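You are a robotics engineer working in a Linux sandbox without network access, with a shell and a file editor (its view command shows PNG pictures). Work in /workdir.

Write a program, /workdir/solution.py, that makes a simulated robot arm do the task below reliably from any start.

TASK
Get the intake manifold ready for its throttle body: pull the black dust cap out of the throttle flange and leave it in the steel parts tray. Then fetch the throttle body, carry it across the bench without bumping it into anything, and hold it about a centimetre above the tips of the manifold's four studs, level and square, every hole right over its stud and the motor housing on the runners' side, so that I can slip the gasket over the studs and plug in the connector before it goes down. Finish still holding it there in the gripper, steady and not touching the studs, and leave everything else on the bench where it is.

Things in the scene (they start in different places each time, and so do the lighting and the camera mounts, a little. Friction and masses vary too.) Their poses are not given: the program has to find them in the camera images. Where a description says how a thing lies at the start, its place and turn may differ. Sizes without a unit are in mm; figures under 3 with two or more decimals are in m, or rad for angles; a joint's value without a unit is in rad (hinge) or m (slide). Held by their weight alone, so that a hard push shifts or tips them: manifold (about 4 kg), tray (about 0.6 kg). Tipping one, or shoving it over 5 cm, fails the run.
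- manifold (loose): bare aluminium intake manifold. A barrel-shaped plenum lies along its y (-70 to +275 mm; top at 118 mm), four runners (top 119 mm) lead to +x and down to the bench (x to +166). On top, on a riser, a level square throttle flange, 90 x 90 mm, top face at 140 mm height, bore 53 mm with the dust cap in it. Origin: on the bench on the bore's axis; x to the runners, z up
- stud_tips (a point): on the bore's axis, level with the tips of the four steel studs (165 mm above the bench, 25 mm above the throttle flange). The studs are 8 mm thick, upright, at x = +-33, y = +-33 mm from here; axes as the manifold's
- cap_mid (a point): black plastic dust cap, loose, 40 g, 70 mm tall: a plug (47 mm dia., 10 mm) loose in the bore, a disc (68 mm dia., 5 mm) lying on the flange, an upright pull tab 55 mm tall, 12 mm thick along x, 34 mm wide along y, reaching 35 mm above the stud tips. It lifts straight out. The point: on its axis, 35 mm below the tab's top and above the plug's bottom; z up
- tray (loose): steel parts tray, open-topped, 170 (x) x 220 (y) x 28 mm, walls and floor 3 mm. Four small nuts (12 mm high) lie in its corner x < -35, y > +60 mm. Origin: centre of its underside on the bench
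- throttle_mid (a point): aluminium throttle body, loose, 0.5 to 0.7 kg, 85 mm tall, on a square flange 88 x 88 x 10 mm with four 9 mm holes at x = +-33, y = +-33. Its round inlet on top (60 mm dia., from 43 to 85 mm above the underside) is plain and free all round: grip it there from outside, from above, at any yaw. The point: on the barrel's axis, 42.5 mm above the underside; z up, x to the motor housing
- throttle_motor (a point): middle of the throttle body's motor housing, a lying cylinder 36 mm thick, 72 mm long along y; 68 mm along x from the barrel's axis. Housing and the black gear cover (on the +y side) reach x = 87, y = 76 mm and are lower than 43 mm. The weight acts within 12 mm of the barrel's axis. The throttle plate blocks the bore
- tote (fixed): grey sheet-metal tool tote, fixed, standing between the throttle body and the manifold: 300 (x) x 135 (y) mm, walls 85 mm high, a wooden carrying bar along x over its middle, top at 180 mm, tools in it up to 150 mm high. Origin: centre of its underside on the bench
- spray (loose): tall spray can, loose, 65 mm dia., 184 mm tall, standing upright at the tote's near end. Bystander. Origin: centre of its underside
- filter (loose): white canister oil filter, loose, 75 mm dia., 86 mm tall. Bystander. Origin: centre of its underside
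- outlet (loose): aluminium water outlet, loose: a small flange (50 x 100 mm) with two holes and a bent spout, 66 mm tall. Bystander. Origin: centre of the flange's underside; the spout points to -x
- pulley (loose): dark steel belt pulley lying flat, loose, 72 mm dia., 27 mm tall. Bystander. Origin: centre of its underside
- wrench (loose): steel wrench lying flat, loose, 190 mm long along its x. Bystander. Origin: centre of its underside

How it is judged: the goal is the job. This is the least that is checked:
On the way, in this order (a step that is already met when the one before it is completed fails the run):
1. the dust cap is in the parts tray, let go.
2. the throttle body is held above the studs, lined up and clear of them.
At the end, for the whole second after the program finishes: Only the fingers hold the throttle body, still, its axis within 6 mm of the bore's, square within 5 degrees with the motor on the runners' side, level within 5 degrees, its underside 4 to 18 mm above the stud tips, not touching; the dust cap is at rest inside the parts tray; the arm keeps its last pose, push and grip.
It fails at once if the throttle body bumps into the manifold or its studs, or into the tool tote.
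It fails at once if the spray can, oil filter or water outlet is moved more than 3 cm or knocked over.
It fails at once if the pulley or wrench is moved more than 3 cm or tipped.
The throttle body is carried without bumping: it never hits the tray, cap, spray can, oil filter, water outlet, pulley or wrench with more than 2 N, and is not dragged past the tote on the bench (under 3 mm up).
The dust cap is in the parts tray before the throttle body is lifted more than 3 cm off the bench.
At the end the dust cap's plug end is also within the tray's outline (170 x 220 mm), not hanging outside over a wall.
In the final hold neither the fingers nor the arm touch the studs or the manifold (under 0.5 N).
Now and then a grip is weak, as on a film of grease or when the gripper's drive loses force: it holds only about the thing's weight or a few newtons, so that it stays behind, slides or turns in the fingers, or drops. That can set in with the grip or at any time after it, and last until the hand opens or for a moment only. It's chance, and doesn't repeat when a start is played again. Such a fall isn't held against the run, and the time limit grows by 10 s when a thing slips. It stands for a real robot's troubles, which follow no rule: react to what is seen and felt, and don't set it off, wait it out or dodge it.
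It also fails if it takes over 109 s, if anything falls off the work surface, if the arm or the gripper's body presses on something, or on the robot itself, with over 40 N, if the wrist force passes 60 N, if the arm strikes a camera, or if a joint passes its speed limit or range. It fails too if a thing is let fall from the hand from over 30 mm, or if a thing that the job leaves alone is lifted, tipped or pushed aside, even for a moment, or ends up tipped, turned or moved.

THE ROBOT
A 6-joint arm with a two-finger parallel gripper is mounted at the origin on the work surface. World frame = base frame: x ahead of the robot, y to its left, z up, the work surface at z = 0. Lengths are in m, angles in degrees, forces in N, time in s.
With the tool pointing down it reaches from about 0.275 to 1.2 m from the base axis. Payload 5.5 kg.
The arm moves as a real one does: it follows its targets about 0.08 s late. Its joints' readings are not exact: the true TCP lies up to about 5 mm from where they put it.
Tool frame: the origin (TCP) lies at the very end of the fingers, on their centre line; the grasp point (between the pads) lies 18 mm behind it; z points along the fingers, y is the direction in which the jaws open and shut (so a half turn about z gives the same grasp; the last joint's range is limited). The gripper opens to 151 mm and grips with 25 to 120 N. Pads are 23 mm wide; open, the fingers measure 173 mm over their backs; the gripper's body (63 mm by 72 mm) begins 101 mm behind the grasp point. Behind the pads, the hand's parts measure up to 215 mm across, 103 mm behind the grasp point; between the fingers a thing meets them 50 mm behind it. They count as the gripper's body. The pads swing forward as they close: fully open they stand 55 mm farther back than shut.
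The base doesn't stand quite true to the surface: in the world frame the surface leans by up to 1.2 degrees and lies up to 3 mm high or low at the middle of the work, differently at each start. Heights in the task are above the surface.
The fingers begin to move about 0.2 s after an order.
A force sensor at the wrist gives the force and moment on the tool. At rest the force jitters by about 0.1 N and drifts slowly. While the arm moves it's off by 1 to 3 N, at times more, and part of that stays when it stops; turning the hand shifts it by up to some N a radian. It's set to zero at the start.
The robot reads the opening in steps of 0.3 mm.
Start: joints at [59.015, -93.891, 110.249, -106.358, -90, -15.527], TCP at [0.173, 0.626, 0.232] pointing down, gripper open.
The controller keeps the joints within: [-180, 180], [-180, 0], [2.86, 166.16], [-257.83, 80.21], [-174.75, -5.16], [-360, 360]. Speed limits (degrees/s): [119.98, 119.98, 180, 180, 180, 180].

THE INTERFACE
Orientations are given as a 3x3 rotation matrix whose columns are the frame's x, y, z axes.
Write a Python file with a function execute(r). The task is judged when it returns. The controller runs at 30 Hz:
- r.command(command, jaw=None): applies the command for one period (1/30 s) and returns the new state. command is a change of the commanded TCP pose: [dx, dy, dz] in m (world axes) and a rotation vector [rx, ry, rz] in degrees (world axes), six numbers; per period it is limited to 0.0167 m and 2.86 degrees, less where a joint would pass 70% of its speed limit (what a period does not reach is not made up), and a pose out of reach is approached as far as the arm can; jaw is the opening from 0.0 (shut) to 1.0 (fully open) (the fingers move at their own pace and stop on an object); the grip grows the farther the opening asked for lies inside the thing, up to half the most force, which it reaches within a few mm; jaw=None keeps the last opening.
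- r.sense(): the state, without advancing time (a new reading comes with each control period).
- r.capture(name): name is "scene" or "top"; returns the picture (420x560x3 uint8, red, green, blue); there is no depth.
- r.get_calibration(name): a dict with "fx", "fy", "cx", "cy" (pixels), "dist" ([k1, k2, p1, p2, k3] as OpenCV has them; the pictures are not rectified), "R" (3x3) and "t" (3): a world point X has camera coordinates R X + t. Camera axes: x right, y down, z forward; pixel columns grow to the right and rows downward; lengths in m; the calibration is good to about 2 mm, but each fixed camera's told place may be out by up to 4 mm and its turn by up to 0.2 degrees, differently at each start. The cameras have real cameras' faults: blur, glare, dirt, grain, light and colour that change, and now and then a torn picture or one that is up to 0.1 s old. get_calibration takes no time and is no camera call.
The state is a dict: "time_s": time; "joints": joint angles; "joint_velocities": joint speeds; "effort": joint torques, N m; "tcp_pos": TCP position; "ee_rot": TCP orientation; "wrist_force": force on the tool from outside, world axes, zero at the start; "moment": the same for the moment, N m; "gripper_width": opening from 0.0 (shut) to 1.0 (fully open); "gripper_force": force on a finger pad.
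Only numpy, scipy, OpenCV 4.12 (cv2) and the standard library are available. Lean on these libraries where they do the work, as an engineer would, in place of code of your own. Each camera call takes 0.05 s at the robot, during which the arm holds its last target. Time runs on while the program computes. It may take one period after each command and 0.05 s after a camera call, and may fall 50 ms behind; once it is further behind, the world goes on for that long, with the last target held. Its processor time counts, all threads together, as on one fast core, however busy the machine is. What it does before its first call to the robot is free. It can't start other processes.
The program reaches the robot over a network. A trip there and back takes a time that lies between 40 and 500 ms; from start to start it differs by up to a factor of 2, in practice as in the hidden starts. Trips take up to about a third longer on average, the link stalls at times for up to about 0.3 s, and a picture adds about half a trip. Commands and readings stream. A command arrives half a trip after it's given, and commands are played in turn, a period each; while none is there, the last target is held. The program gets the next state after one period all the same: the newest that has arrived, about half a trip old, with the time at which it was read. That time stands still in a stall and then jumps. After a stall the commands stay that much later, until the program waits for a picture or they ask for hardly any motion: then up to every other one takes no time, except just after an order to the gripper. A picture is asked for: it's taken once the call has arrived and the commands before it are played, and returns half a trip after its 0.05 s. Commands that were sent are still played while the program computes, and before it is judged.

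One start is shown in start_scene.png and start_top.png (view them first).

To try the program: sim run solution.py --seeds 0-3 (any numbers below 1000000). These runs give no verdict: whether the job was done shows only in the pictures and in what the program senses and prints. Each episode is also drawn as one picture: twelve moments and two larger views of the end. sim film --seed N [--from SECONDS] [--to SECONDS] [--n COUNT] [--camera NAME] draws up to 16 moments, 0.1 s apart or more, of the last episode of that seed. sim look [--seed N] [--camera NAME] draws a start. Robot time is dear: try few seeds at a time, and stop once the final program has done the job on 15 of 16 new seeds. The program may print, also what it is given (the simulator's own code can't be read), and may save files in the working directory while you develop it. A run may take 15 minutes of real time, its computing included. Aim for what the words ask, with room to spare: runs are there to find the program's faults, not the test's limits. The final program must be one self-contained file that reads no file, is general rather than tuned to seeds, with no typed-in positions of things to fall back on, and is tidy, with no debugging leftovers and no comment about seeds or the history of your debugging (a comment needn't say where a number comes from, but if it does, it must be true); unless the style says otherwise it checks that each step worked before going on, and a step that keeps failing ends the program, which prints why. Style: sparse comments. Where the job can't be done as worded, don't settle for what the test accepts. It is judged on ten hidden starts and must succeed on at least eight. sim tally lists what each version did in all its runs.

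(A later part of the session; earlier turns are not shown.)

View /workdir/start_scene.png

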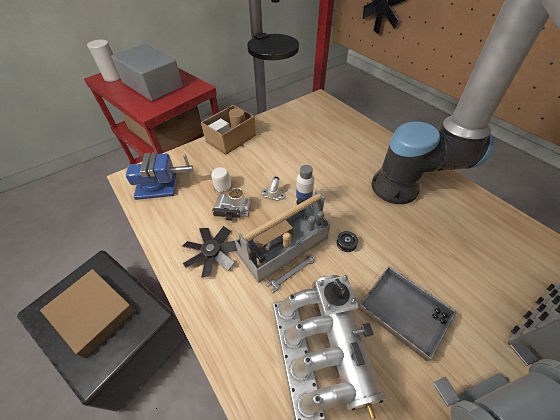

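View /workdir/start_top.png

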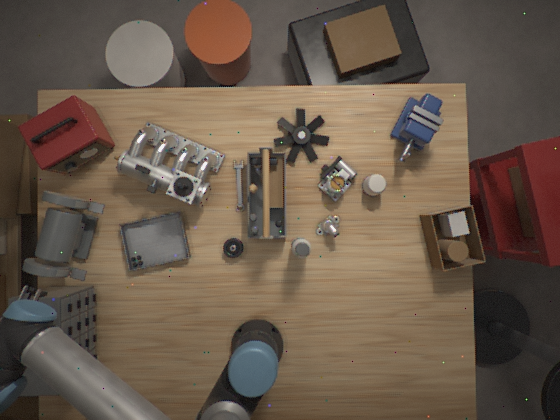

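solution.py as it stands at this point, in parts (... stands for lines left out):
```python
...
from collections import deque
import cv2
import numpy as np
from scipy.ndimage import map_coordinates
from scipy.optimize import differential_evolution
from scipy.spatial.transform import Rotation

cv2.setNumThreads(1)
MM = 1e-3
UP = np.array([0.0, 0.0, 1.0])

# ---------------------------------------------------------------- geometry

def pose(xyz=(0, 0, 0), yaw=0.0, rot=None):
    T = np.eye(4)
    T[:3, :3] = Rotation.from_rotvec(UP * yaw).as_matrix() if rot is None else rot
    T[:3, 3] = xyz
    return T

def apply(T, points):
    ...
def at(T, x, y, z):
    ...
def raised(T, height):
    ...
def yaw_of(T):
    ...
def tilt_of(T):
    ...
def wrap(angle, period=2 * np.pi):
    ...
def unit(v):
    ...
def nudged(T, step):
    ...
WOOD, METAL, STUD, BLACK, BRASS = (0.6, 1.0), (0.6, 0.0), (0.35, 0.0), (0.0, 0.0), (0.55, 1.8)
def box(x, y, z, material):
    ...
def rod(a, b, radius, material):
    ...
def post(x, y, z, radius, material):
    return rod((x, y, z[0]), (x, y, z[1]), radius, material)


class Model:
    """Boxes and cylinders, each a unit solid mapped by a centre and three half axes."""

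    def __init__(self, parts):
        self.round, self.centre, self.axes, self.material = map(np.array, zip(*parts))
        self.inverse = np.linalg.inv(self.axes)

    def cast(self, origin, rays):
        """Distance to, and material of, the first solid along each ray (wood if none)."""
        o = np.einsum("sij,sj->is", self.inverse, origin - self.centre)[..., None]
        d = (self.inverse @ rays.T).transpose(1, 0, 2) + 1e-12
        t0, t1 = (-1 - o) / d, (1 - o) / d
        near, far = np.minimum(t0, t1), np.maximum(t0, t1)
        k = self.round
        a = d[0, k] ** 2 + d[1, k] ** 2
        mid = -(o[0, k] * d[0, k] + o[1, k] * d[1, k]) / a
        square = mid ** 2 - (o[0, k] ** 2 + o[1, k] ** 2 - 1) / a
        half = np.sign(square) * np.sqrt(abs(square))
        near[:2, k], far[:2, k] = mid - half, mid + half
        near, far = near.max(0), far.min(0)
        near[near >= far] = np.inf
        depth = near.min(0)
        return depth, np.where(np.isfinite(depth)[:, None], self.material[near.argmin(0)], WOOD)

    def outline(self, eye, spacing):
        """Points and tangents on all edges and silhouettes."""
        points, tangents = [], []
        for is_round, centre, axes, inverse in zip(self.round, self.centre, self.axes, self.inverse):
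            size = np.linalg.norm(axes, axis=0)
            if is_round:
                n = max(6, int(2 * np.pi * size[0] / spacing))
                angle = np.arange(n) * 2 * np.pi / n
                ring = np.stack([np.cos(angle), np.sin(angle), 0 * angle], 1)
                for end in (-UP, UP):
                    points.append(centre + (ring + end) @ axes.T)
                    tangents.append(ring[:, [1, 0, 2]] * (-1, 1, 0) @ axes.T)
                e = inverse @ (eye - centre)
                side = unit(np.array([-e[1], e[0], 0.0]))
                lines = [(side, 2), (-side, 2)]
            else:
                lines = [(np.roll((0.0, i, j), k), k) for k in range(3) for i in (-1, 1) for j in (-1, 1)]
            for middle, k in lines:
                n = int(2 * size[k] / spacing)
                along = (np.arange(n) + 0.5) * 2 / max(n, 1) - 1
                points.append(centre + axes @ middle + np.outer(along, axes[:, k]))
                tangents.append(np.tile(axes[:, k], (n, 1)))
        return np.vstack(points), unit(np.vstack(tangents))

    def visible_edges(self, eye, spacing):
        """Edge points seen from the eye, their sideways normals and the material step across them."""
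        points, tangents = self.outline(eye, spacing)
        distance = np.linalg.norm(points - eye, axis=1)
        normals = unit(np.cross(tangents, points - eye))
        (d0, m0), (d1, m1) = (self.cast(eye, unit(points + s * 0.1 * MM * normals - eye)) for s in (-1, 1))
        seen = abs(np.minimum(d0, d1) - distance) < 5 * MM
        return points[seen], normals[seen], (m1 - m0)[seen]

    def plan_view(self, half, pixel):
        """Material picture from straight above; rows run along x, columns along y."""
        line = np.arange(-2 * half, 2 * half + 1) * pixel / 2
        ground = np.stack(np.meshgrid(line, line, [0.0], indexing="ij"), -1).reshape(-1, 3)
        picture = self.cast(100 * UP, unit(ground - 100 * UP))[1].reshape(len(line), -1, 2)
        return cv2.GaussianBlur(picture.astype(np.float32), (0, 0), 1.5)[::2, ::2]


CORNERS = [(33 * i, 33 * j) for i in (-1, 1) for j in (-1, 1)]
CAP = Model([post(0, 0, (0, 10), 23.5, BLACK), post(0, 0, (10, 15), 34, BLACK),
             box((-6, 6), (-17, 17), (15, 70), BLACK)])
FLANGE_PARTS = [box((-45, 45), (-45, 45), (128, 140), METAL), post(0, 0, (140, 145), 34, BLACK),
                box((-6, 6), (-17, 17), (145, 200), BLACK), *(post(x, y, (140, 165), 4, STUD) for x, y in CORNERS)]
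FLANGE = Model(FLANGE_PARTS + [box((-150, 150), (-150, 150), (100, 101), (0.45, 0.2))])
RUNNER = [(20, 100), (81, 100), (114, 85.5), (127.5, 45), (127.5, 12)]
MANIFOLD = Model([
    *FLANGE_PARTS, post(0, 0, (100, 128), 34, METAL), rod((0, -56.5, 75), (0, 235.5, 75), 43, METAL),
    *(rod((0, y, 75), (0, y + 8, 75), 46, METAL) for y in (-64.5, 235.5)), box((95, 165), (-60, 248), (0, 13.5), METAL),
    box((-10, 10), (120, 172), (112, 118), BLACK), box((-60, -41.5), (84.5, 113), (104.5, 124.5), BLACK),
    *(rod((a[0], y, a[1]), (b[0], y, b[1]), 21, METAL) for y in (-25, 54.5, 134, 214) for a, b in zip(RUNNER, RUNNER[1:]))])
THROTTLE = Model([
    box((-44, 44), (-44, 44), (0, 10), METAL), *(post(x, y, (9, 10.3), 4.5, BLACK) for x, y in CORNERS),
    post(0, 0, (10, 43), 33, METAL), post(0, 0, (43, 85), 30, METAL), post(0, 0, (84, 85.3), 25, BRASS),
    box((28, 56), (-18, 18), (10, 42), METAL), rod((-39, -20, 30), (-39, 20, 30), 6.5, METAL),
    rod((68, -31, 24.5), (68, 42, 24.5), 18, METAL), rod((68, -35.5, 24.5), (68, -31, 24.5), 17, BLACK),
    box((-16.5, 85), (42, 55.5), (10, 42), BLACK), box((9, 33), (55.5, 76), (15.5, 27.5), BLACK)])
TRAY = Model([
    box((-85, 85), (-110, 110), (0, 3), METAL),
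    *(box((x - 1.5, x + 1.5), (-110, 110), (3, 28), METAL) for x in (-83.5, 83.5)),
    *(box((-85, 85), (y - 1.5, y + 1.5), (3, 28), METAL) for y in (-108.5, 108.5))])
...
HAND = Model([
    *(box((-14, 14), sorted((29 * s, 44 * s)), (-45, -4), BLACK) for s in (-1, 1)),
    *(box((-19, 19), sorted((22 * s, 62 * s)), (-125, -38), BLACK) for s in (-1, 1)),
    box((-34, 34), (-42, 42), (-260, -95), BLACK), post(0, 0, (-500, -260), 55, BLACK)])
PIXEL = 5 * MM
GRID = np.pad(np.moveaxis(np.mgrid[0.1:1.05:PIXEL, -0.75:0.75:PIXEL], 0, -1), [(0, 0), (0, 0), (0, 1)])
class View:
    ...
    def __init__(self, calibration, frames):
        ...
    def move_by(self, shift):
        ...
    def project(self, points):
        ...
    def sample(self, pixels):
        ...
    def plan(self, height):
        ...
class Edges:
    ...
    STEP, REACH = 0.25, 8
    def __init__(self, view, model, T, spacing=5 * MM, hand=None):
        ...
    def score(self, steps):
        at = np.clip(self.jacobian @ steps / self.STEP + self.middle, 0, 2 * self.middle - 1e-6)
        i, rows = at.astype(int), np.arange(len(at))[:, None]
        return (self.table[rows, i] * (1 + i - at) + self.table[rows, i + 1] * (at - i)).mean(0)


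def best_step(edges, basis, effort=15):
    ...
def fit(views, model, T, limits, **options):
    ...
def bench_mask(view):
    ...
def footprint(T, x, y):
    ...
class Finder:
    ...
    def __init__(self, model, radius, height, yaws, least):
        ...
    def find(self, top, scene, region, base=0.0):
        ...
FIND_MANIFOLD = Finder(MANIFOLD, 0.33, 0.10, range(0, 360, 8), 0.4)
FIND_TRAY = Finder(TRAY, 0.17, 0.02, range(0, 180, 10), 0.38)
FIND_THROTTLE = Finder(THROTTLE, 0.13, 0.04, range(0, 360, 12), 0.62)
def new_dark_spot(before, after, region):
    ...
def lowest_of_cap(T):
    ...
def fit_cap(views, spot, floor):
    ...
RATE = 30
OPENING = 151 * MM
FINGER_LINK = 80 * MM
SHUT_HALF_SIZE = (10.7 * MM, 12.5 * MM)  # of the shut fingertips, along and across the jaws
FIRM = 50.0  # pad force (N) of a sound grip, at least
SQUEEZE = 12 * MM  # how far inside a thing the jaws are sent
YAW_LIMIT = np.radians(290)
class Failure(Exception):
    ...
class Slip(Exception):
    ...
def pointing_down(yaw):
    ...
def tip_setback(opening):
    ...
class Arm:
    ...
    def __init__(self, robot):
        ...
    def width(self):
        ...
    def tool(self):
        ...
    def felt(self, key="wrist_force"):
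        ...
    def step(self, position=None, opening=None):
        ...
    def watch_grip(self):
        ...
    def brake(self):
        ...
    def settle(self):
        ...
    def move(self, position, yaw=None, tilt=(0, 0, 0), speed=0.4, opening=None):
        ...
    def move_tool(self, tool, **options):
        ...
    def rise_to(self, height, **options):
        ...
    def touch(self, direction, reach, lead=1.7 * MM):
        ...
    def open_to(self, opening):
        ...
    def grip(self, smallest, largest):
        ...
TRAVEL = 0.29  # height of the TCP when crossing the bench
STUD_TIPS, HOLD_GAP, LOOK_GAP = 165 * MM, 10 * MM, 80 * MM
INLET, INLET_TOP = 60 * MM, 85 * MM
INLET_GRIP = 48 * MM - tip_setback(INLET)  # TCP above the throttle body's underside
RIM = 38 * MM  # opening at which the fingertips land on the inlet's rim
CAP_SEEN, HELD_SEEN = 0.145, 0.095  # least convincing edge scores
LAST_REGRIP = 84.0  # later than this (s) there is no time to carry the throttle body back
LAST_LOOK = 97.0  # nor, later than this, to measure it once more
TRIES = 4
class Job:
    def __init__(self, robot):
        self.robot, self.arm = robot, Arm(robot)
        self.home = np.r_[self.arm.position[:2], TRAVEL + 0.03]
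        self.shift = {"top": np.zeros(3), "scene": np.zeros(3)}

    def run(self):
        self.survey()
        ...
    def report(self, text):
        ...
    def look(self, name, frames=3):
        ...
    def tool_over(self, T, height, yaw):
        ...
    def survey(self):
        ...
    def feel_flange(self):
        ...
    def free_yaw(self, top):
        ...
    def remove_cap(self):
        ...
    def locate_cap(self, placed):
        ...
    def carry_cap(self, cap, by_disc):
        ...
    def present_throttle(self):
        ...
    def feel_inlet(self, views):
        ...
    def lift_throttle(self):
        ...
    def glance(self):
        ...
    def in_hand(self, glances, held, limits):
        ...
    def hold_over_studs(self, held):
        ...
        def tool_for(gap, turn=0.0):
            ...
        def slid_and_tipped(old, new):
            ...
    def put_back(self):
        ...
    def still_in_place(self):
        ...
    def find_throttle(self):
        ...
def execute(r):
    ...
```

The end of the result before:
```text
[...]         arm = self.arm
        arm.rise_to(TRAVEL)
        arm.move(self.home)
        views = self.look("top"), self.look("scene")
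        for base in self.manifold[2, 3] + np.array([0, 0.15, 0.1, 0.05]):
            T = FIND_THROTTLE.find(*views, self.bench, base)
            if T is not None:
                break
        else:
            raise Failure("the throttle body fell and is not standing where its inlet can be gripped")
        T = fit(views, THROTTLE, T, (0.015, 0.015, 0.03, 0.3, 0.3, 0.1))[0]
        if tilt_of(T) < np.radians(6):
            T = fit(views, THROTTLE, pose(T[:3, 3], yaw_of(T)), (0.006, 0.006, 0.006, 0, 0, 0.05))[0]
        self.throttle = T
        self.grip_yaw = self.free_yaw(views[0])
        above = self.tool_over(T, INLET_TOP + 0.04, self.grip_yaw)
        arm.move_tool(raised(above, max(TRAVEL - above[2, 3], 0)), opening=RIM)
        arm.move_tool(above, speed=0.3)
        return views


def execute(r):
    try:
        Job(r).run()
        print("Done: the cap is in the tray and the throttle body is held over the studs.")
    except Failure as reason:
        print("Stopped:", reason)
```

```bash
cd /workdir; python3 - <<'E'
s=open('solution.py').read()
s=s.replace('''        at = np.clip(self.jacobian @ steps / self.STEP + self.middle, 0, 2 * self.middle - 1e-6)
        i, rows = at.astype(int), np.arange(len(at))[:, None]
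        return (self.table[rows, i] * (1 + i - at) + self.table[rows, i + 1] * (at - i)).mean(0)''','''        x = np.clip(self.jacobian @ steps / self.STEP + self.middle, 0, 2 * self.middle - 1e-6)
        i, rows = x.astype(int), np.arange(len(x))[:, None]
        return (self.table[rows, i] * (1 + i - x) + self.table[rows, i + 1] * (x - i)).mean(0)''')
s=s.replace("21, METAL) for y in (-25, 54.5, 134, 214) for a, b","21, METAL)\n      for y in (-25, 54.5, 134, 214) for a, b")
s=s.replace("UP = np.array([0.0, 0.0, 1.0])\n\n#","UP = np.array([0.0, 0.0, 1.0])\n\n\n#")
s=s.replace("FLANGE = Model(FLANGE_PARTS + [box((-150, 150), (-150, 150), (100, 101), (0.45, 0.2))])","FLANGE = Model(FLANGE_PARTS + [box((-150, 150), (-150, 150), (100, 101), (0.45, 0.2))])  # on a dull backdrop")
s=s.replace("        self.shift = {\"top\": np.zeros(3), \"scene\": np.zeros(3)}\n","""        self.shift = {"top": np.zeros(3), "scene": np.zeros(3)}
        self.first = self.bench = self.manifold = self.tray = self.throttle = None
        self.cap_in_bore = self.grip_yaw = self.grasp = self.side_fit = None
""")
open('solution.py','w').write(s)
E
grep -n "DBG\|dbg\|dump\|seed" solution.py; sim run solution.py --seeds 100-107
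```

```text
seed 100: ran (65.0 s, 3.06 s of it while the program computed)
  peaks (forces smoothed over 0.04 s; joint_speed as a share of its limit): {'wrist_N': 21.51, 'joint_speed': 0.48}
  printed:
    45.7 s: throttle body: the grip does not bear it
    63.5 s: throttle body seen 0.9 mm off the bore's axis, 0.7 deg off square, 10.6 mm above the studs
    Done: the cap is in the tray and the throttle body is held over the studs.
seed 101: ran (69.8 s, 2.85 s of it while the program computed)
  peaks (forces smoothed over 0.04 s; joint_speed as a share of its limit): {'wrist_N': 23.22, 'joint_speed': 0.49}
  printed:
    68.3 s: throttle body seen 2.1 mm off the bore's axis, 1.6 deg off square, 9.2 mm above the studs
    Done: the cap is in the tray and the throttle body is held over the studs.
seed 102: ran (66.67 s, 2.79 s of it while the program computed)
  peaks (forces smoothed over 0.04 s; joint_speed as a share of its limit): {'wrist_N': 25.76, 'joint_speed': 0.42}
  printed:
    47.1 s: throttle body: the grip does not bear it
    65.2 s: throttle body seen 0.8 mm off the bore's axis, 0.0 deg off square, 8.7 mm above the studs
    Done: the cap is in the tray and the throttle body is held over the studs.
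seed 103: ran (64.97 s, 3.11 s of it while the program computed)
  peaks (forces smoothed over 0.04 s; joint_speed as a share of its limit): {'wrist_N': 27.68, 'joint_speed': 0.45}
  printed:
    63.5 s: throttle body seen 0.9 mm off the bore's axis, 0.0 deg off square, 10.0 mm above the studs
    Done: the cap is in the tray and the throttle body is held over the studs.
seed 104: ran (58.63 s, 3.23 s of it while the program computed)
  peaks (forces smoothed over 0.04 s; joint_speed as a share of its limit): {'wrist_N': 23.57, 'joint_speed': 0.49}
  printed:
    57.2 s: throttle body seen 1.5 mm off the bore's axis, 0.0 deg off square, 11.2 mm above the studs
    Done: the cap is in the tray and the throttle body is held over the studs.
seed 105: ran (58.28 s, 2.82 s of it while the program computed)
  peaks (forces smoothed over 0.04 s; joint_speed as a share of its limit): {'wrist_N': 21.19, 'joint_speed': 0.44}
  printed:
    56.8 s: throttle body seen 0.1 mm off the bore's axis, 0.0 deg off square, 8.9 mm above the studs
    Done: the cap is in the tray and the throttle body is held over the studs.
seed 106: ran (67.62 s, 2.73 s of it while the program computed)
  peaks (forces smoothed over 0.04 s; joint_speed as a share of its limit): {'wrist_N': 27.89, 'joint_speed': 0.51}
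  printed:
    66.1 s: throttle body seen 0.8 mm off the bore's axis, 0.3 deg off square, 9.6 mm above the studs
    Done: the cap is in the tray and the throttle body is held over the studs.
seed 107: ran (67.38 s, 3.16 s of it while the program computed)
  peaks (forces smoothed over 0.04 s; joint_speed as a share of its limit): {'wrist_N': 22.52, 'joint_speed': 0.42}
  printed:
    65.8 s: throttle body seen 0.1 mm off the bore's axis, 0.0 deg off square, 10.0 mm above the studs
    Done: the cap is in the tray and the throttle body is held over the studs.
seed 100 drawn, picture: /workdir/pics/film_55_100.png
seed 101 drawn, picture: /workdir/pics/film_55_101.png
seed 102 drawn, picture: /workdir/pics/film_55_102.png
seed 103 drawn, picture: /workdir/pics/film_55_103.png
seed 104 drawn, picture: /workdir/pics/film_55_104.png
seed 105 drawn, picture: /workdir/pics/film_55_105.png
seed 106 drawn, picture: /workdir/pics/film_55_106.png
seed 107 drawn, picture: /workdir/pics/film_55_107.png
8 run
```

```bash
cd /workdir; sim run solution.py --seeds 108-115 | grep -v drawn; cat > dev/ends.py <<'E'
import cv2,glob,numpy as np,sys
for name,seeds in(('a',range(100,108)),('b',range(108,116))):
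    o=[]
    for s in seeds:
        im=cv2.imread(sorted(glob.glob('/workdir/pics/film_*_%d.png'%s))[-1])
        a=cv2.resize(im[:225,:300],(600,450),interpolation=cv2.INTER_CUBIC)[100:450,90:530];b=im[675:,600:][100:450,90:530].copy()
        cv2.putText(b,str(s),(5,25),0,.8,(0,255,255),2);o.append(np.hstack([a,b]))
    cv2.imwrite('/tmp/%s.png'%name,np.vstack([np.hstack(o[i:i+2]) for i in range(0,8,2)]))
E
python3 dev/ends.py
```

View /tmp/a.png

View /tmp/b.png

```text
seed 108: ran (70.49 s, 4.42 s of it while the program computed)
  peaks (forces smoothed over 0.04 s; joint_speed as a share of its limit): {'wrist_N': 24.99, 'joint_speed': 0.53}
  printed:
    23.2 s: dust cap: it left the fingers
    69.0 s: throttle body seen 0.3 mm off the bore's axis, 0.4 deg off square, 9.4 mm above the studs
    Done: the cap is in the tray and the throttle body is held over the studs.
seed 109: ran (58.91 s, 2.95 s of it while the program computed)
  peaks (forces smoothed over 0.04 s; joint_speed as a share of its limit): {'wrist_N': 22.54, 'joint_speed': 0.54}
  printed:
    57.5 s: throttle body seen 1.0 mm off the bore's axis, 0.5 deg off square, 6.3 mm above the studs
    Done: the cap is in the tray and the throttle body is held over the studs.
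seed 110: ran (70.47 s, 3.02 s of it while the program computed)
  peaks (forces smoothed over 0.04 s; joint_speed as a share of its limit): {'wrist_N': 23.73, 'joint_speed': 0.51}
  printed:
    68.9 s: throttle body seen 1.8 mm off the bore's axis, 0.8 deg off square, 7.1 mm above the studs
    Done: the cap is in the tray and the throttle body is held over the studs.
seed 111: ran (68.3 s, 3.0 s of it while the program computed)
  peaks (forces smoothed over 0.04 s; joint_speed as a share of its limit): {'wrist_N': 23.32, 'joint_speed': 0.42}
  printed:
    66.7 s: throttle body seen 2.6 mm off the bore's axis, 1.5 deg off square, 9.5 mm above the studs
    Done: the cap is in the tray and the throttle body is held over the studs.
seed 112: ran (63.26 s, 2.84 s of it while the program computed)
  peaks (forces smoothed over 0.04 s; joint_speed as a share of its limit): {'wrist_N': 24.97, 'joint_speed': 0.42}
  printed:
    61.8 s: throttle body seen 0.1 mm off the bore's axis, 0.0 deg off square, 8.7 mm above the studs
    Done: the cap is in the tray and the throttle body is held over the studs.
seed 113: ran (70.71 s, 3.02 s of it while the program computed)
  peaks (forces smoothed over 0.04 s; joint_speed as a share of its limit): {'wrist_N': 26.34, 'joint_speed': 0.5}
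  printed:
    69.2 s: throttle body seen 0.1 mm off the bore's axis, 0.0 deg off square, 9.2 mm above the studs
    Done: the cap is in the tray and the throttle body is held over the studs.
seed 114: ran (70.1 s, 2.98 s of it while the program computed)
  peaks (forces smoothed over 0.04 s; joint_speed as a share of its limit): {'wrist_N': 22.97, 'joint_speed': 0.53}
  printed:
    50.3 s: throttle body: the grip does not bear it
    68.6 s: throttle body seen 0.1 mm off the bore's axis, 0.0 deg off square, 8.7 mm above the studs
    Done: the cap is in the tray and the throttle body is held over the studs.
seed 115: ran (59.81 s, 3.08 s of it while the program computed)
  peaks (forces smoothed over 0.04 s; joint_speed as a share of its limit): {'wrist_N': 23.94, 'joint_speed': 0.57}
  printed:
    24.7 s: dust cap: weak grip, taking it again
    58.4 s: throttle body seen 0.8 mm off the bore's axis, 0.5 deg off square, 9.6 mm above the studs
    Done: the cap is in the tray and the throttle body is held over the studs.
8 run
```

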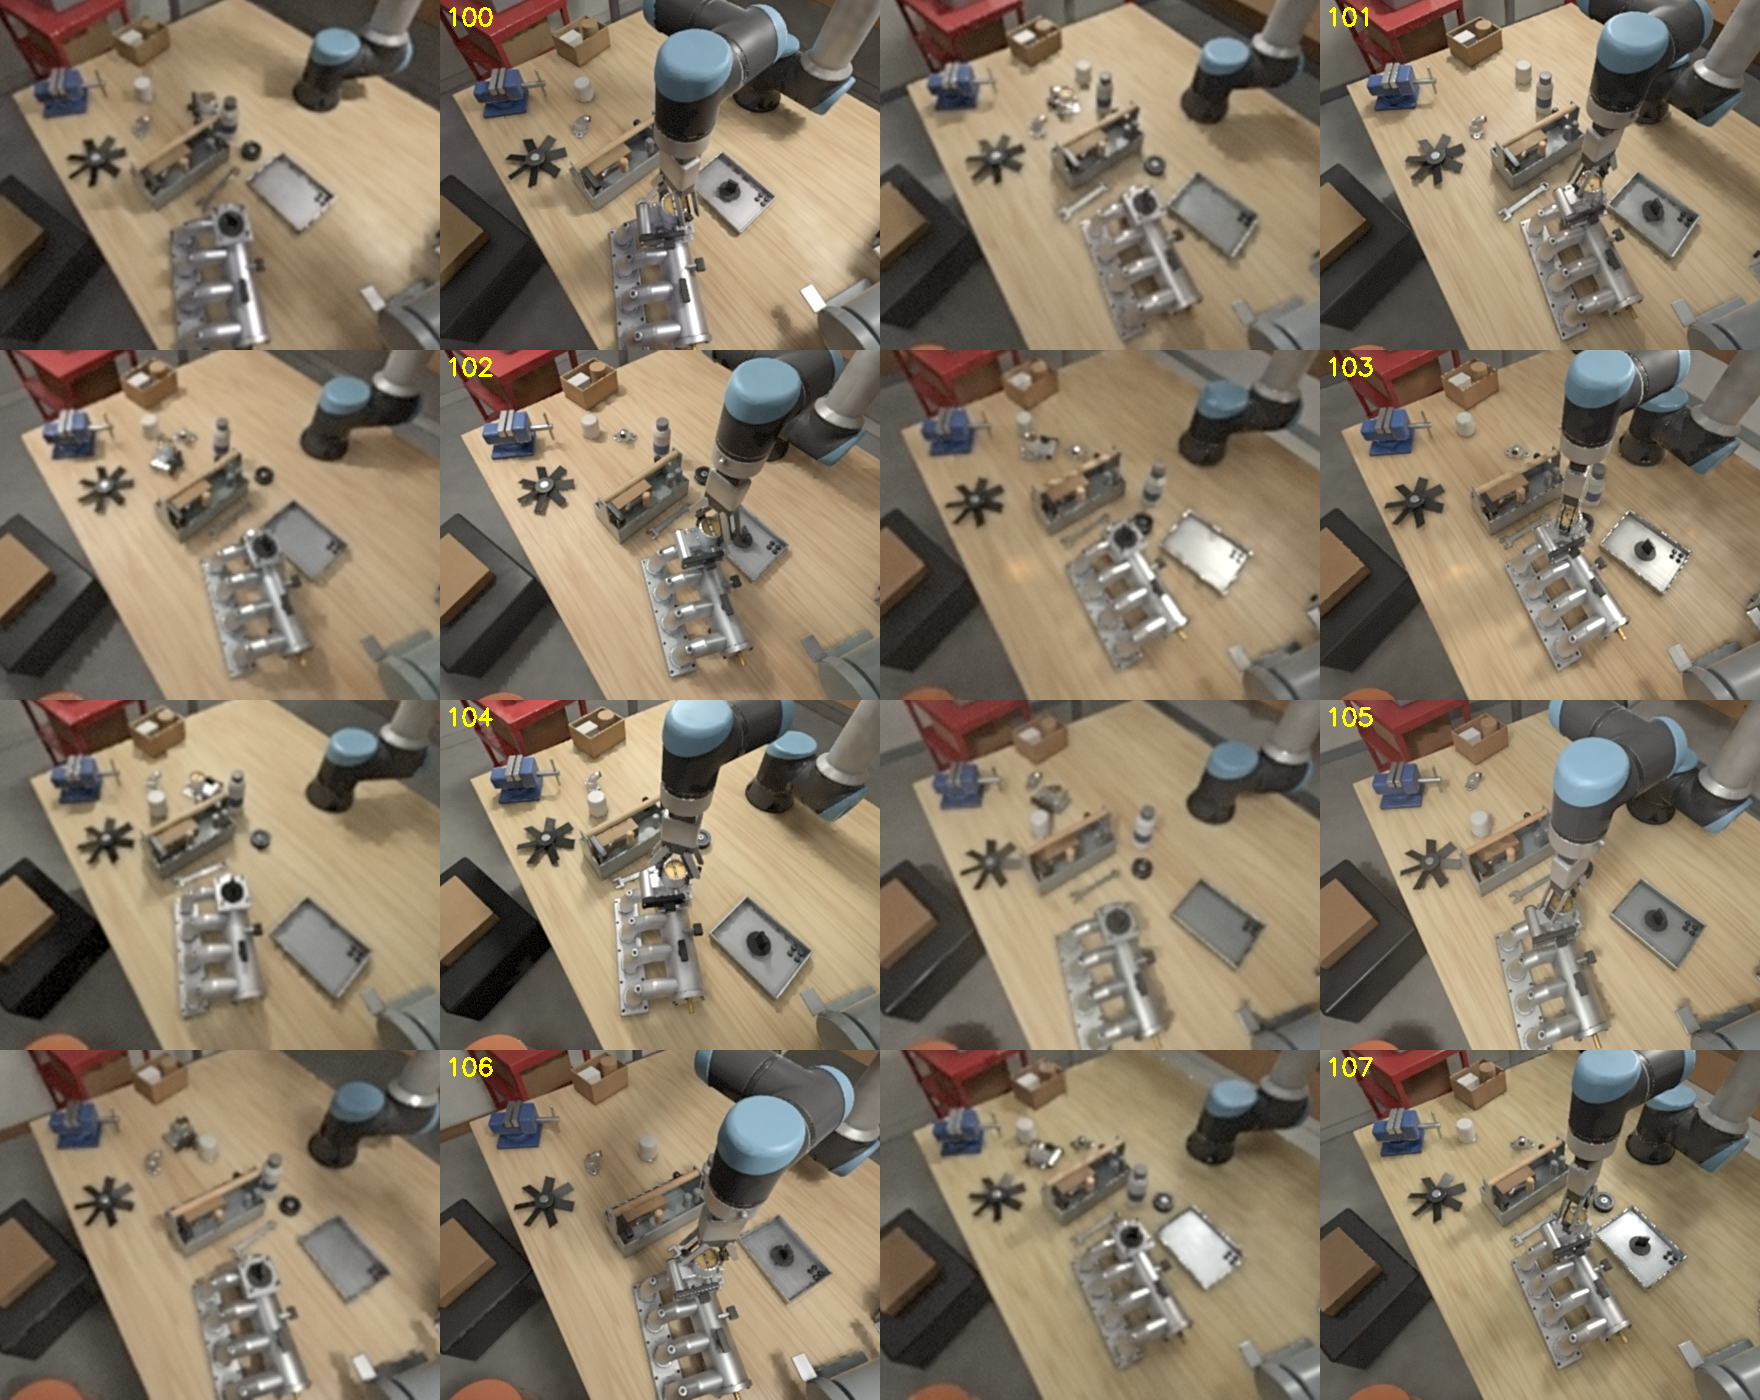

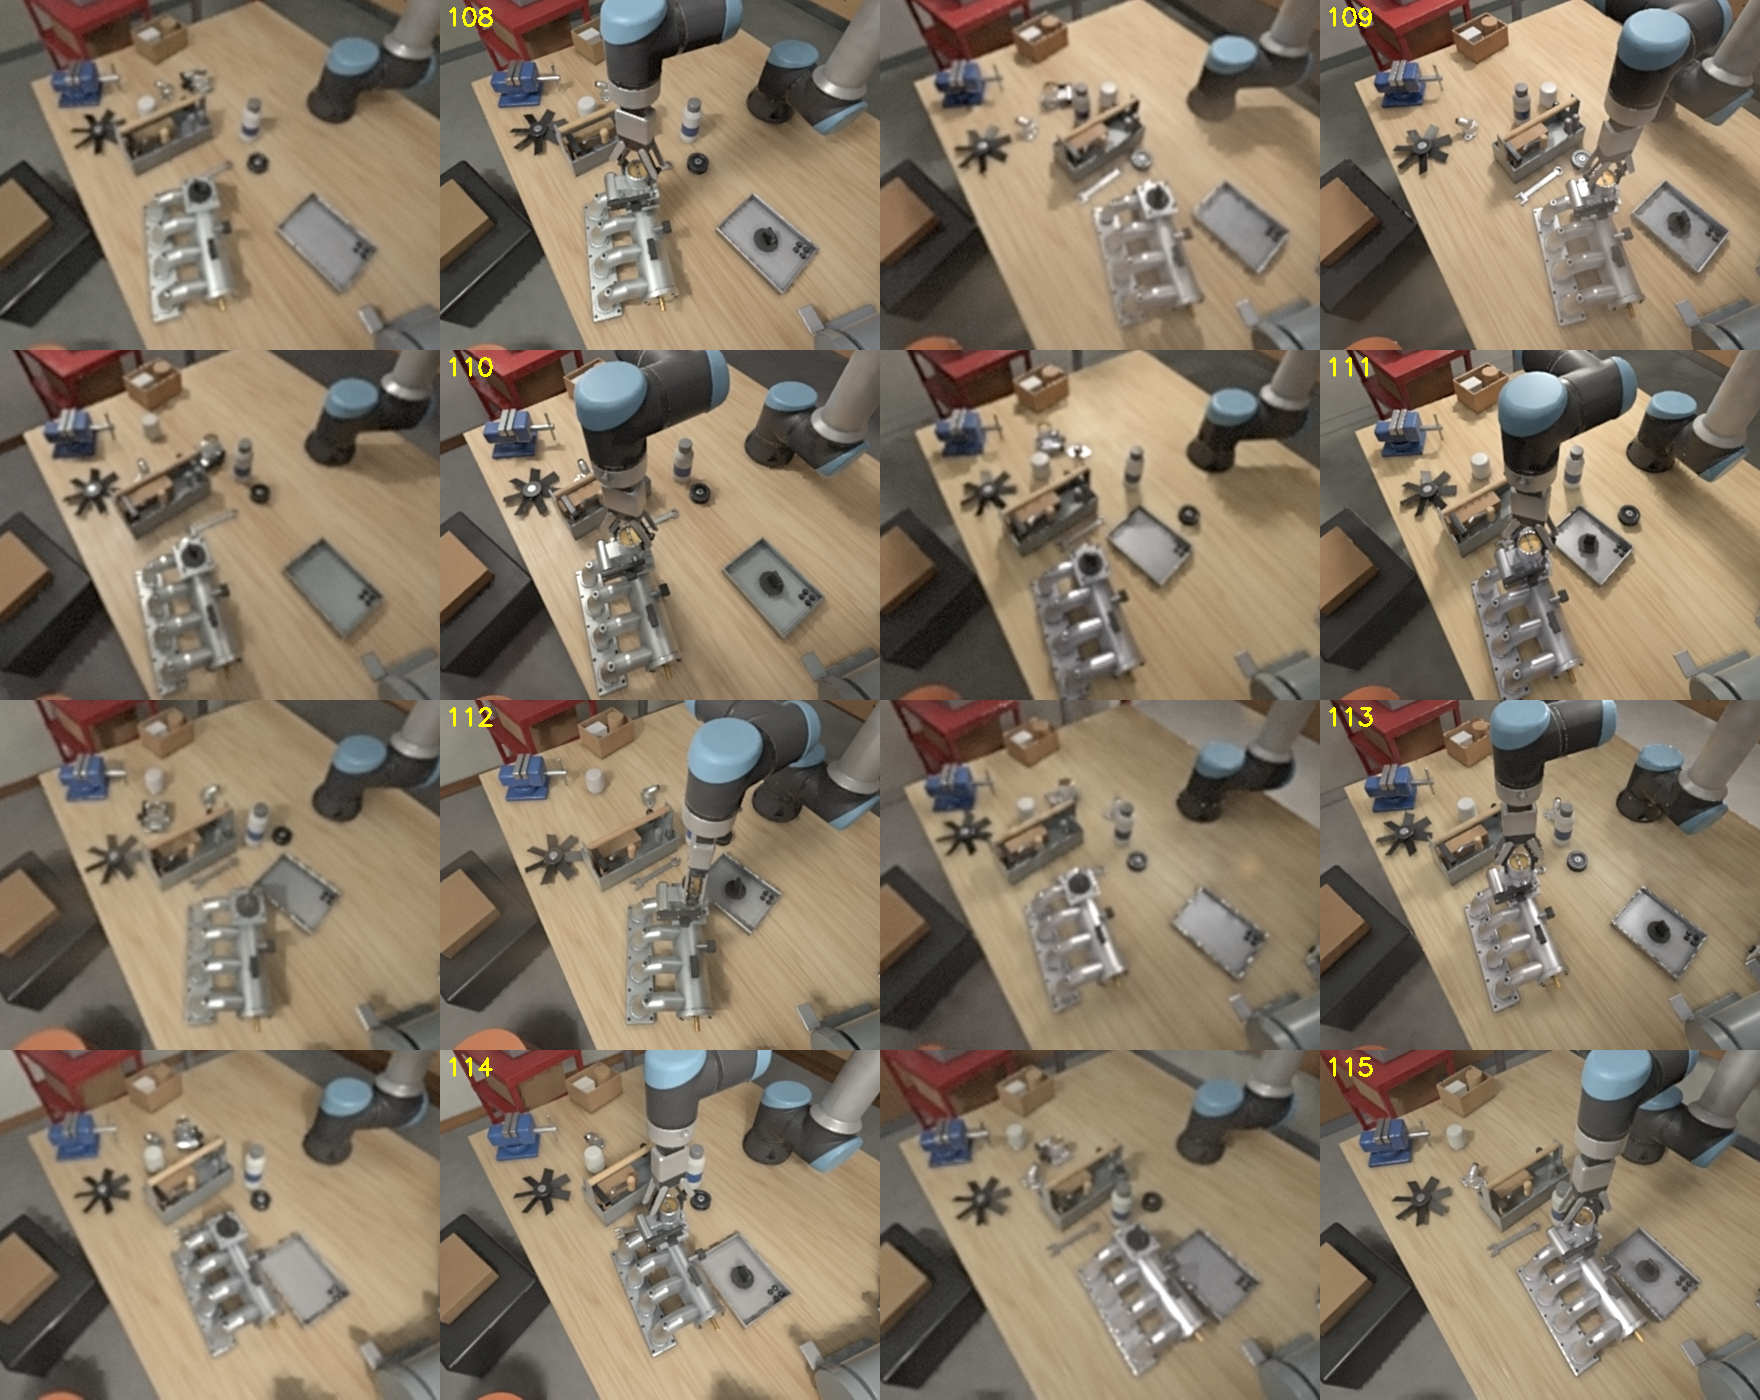

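```bash
cd /workdir; sim tally solution.py | tail -25; wc -l solution.py; grep -n "open(\|pickle" solution.py
```

```text
versions 1-5: 25 runs
version 6, dev/e2.py: 4 runs, on seeds 0,3-5; peak wrist force 32 N, highest fall 10 mm, largest shift of a thing to be left alone 0 mm
version 7, dev/x_a.py: 1 runs, on seeds 6; peak wrist force 22 N, highest fall 167 mm, largest shift of a thing to be left alone 0 mm
version 8, dev/x_b.py: 1 runs, on seeds 7; peak wrist force 23 N, highest fall 96 mm, largest shift of a thing to be left alone 3 mm
version 9, dev/x_c.py: 1 runs, on seeds 8; peak wrist force 18 N, highest fall 169 mm, largest shift of a thing to be left alone 0 mm
version 10, dev/x_n.py: 8 runs, on seeds 10-17; peak wrist force 26 N, highest fall 0 mm, largest shift of a thing to be left alone 0 mm
version 11, dev/x_a.py: 1 runs, on seeds 7; peak wrist force 20 N, highest fall 166 mm, largest shift of a thing to be left alone 0 mm
version 12, dev/x_b.py: 1 runs, on seeds 18; peak wrist force 68 N, highest fall 50 mm, largest shift of a thing to be left alone 0 mm
version 13, dev/x_b.py: 1 runs, on seeds 18; peak wrist force 28 N, highest fall 50 mm, largest shift of a thing to be left alone 0 mm
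version 14, dev/x_a.py: 1 runs, on seeds 19; peak wrist force 13 N, highest fall 164 mm, largest shift of a thing to be left alone 0 mm
version 15, dev/x_a.py: 2 runs, on seeds 18-19; peak wrist force 60 N, highest fall 155 mm, largest shift of a thing to be left alone 0 mm
version 16, dev/x_a.py: 1 runs, on seeds 19; peak wrist force 24 N, highest fall 163 mm, largest shift of a thing to be left alone 0 mm
version 17, solution.py as it stands: 16 runs, on seeds 100-115; peak wrist force 28 N, highest fall 2 mm, largest shift of a thing to be left alone 0 mm
871 solution.py
```

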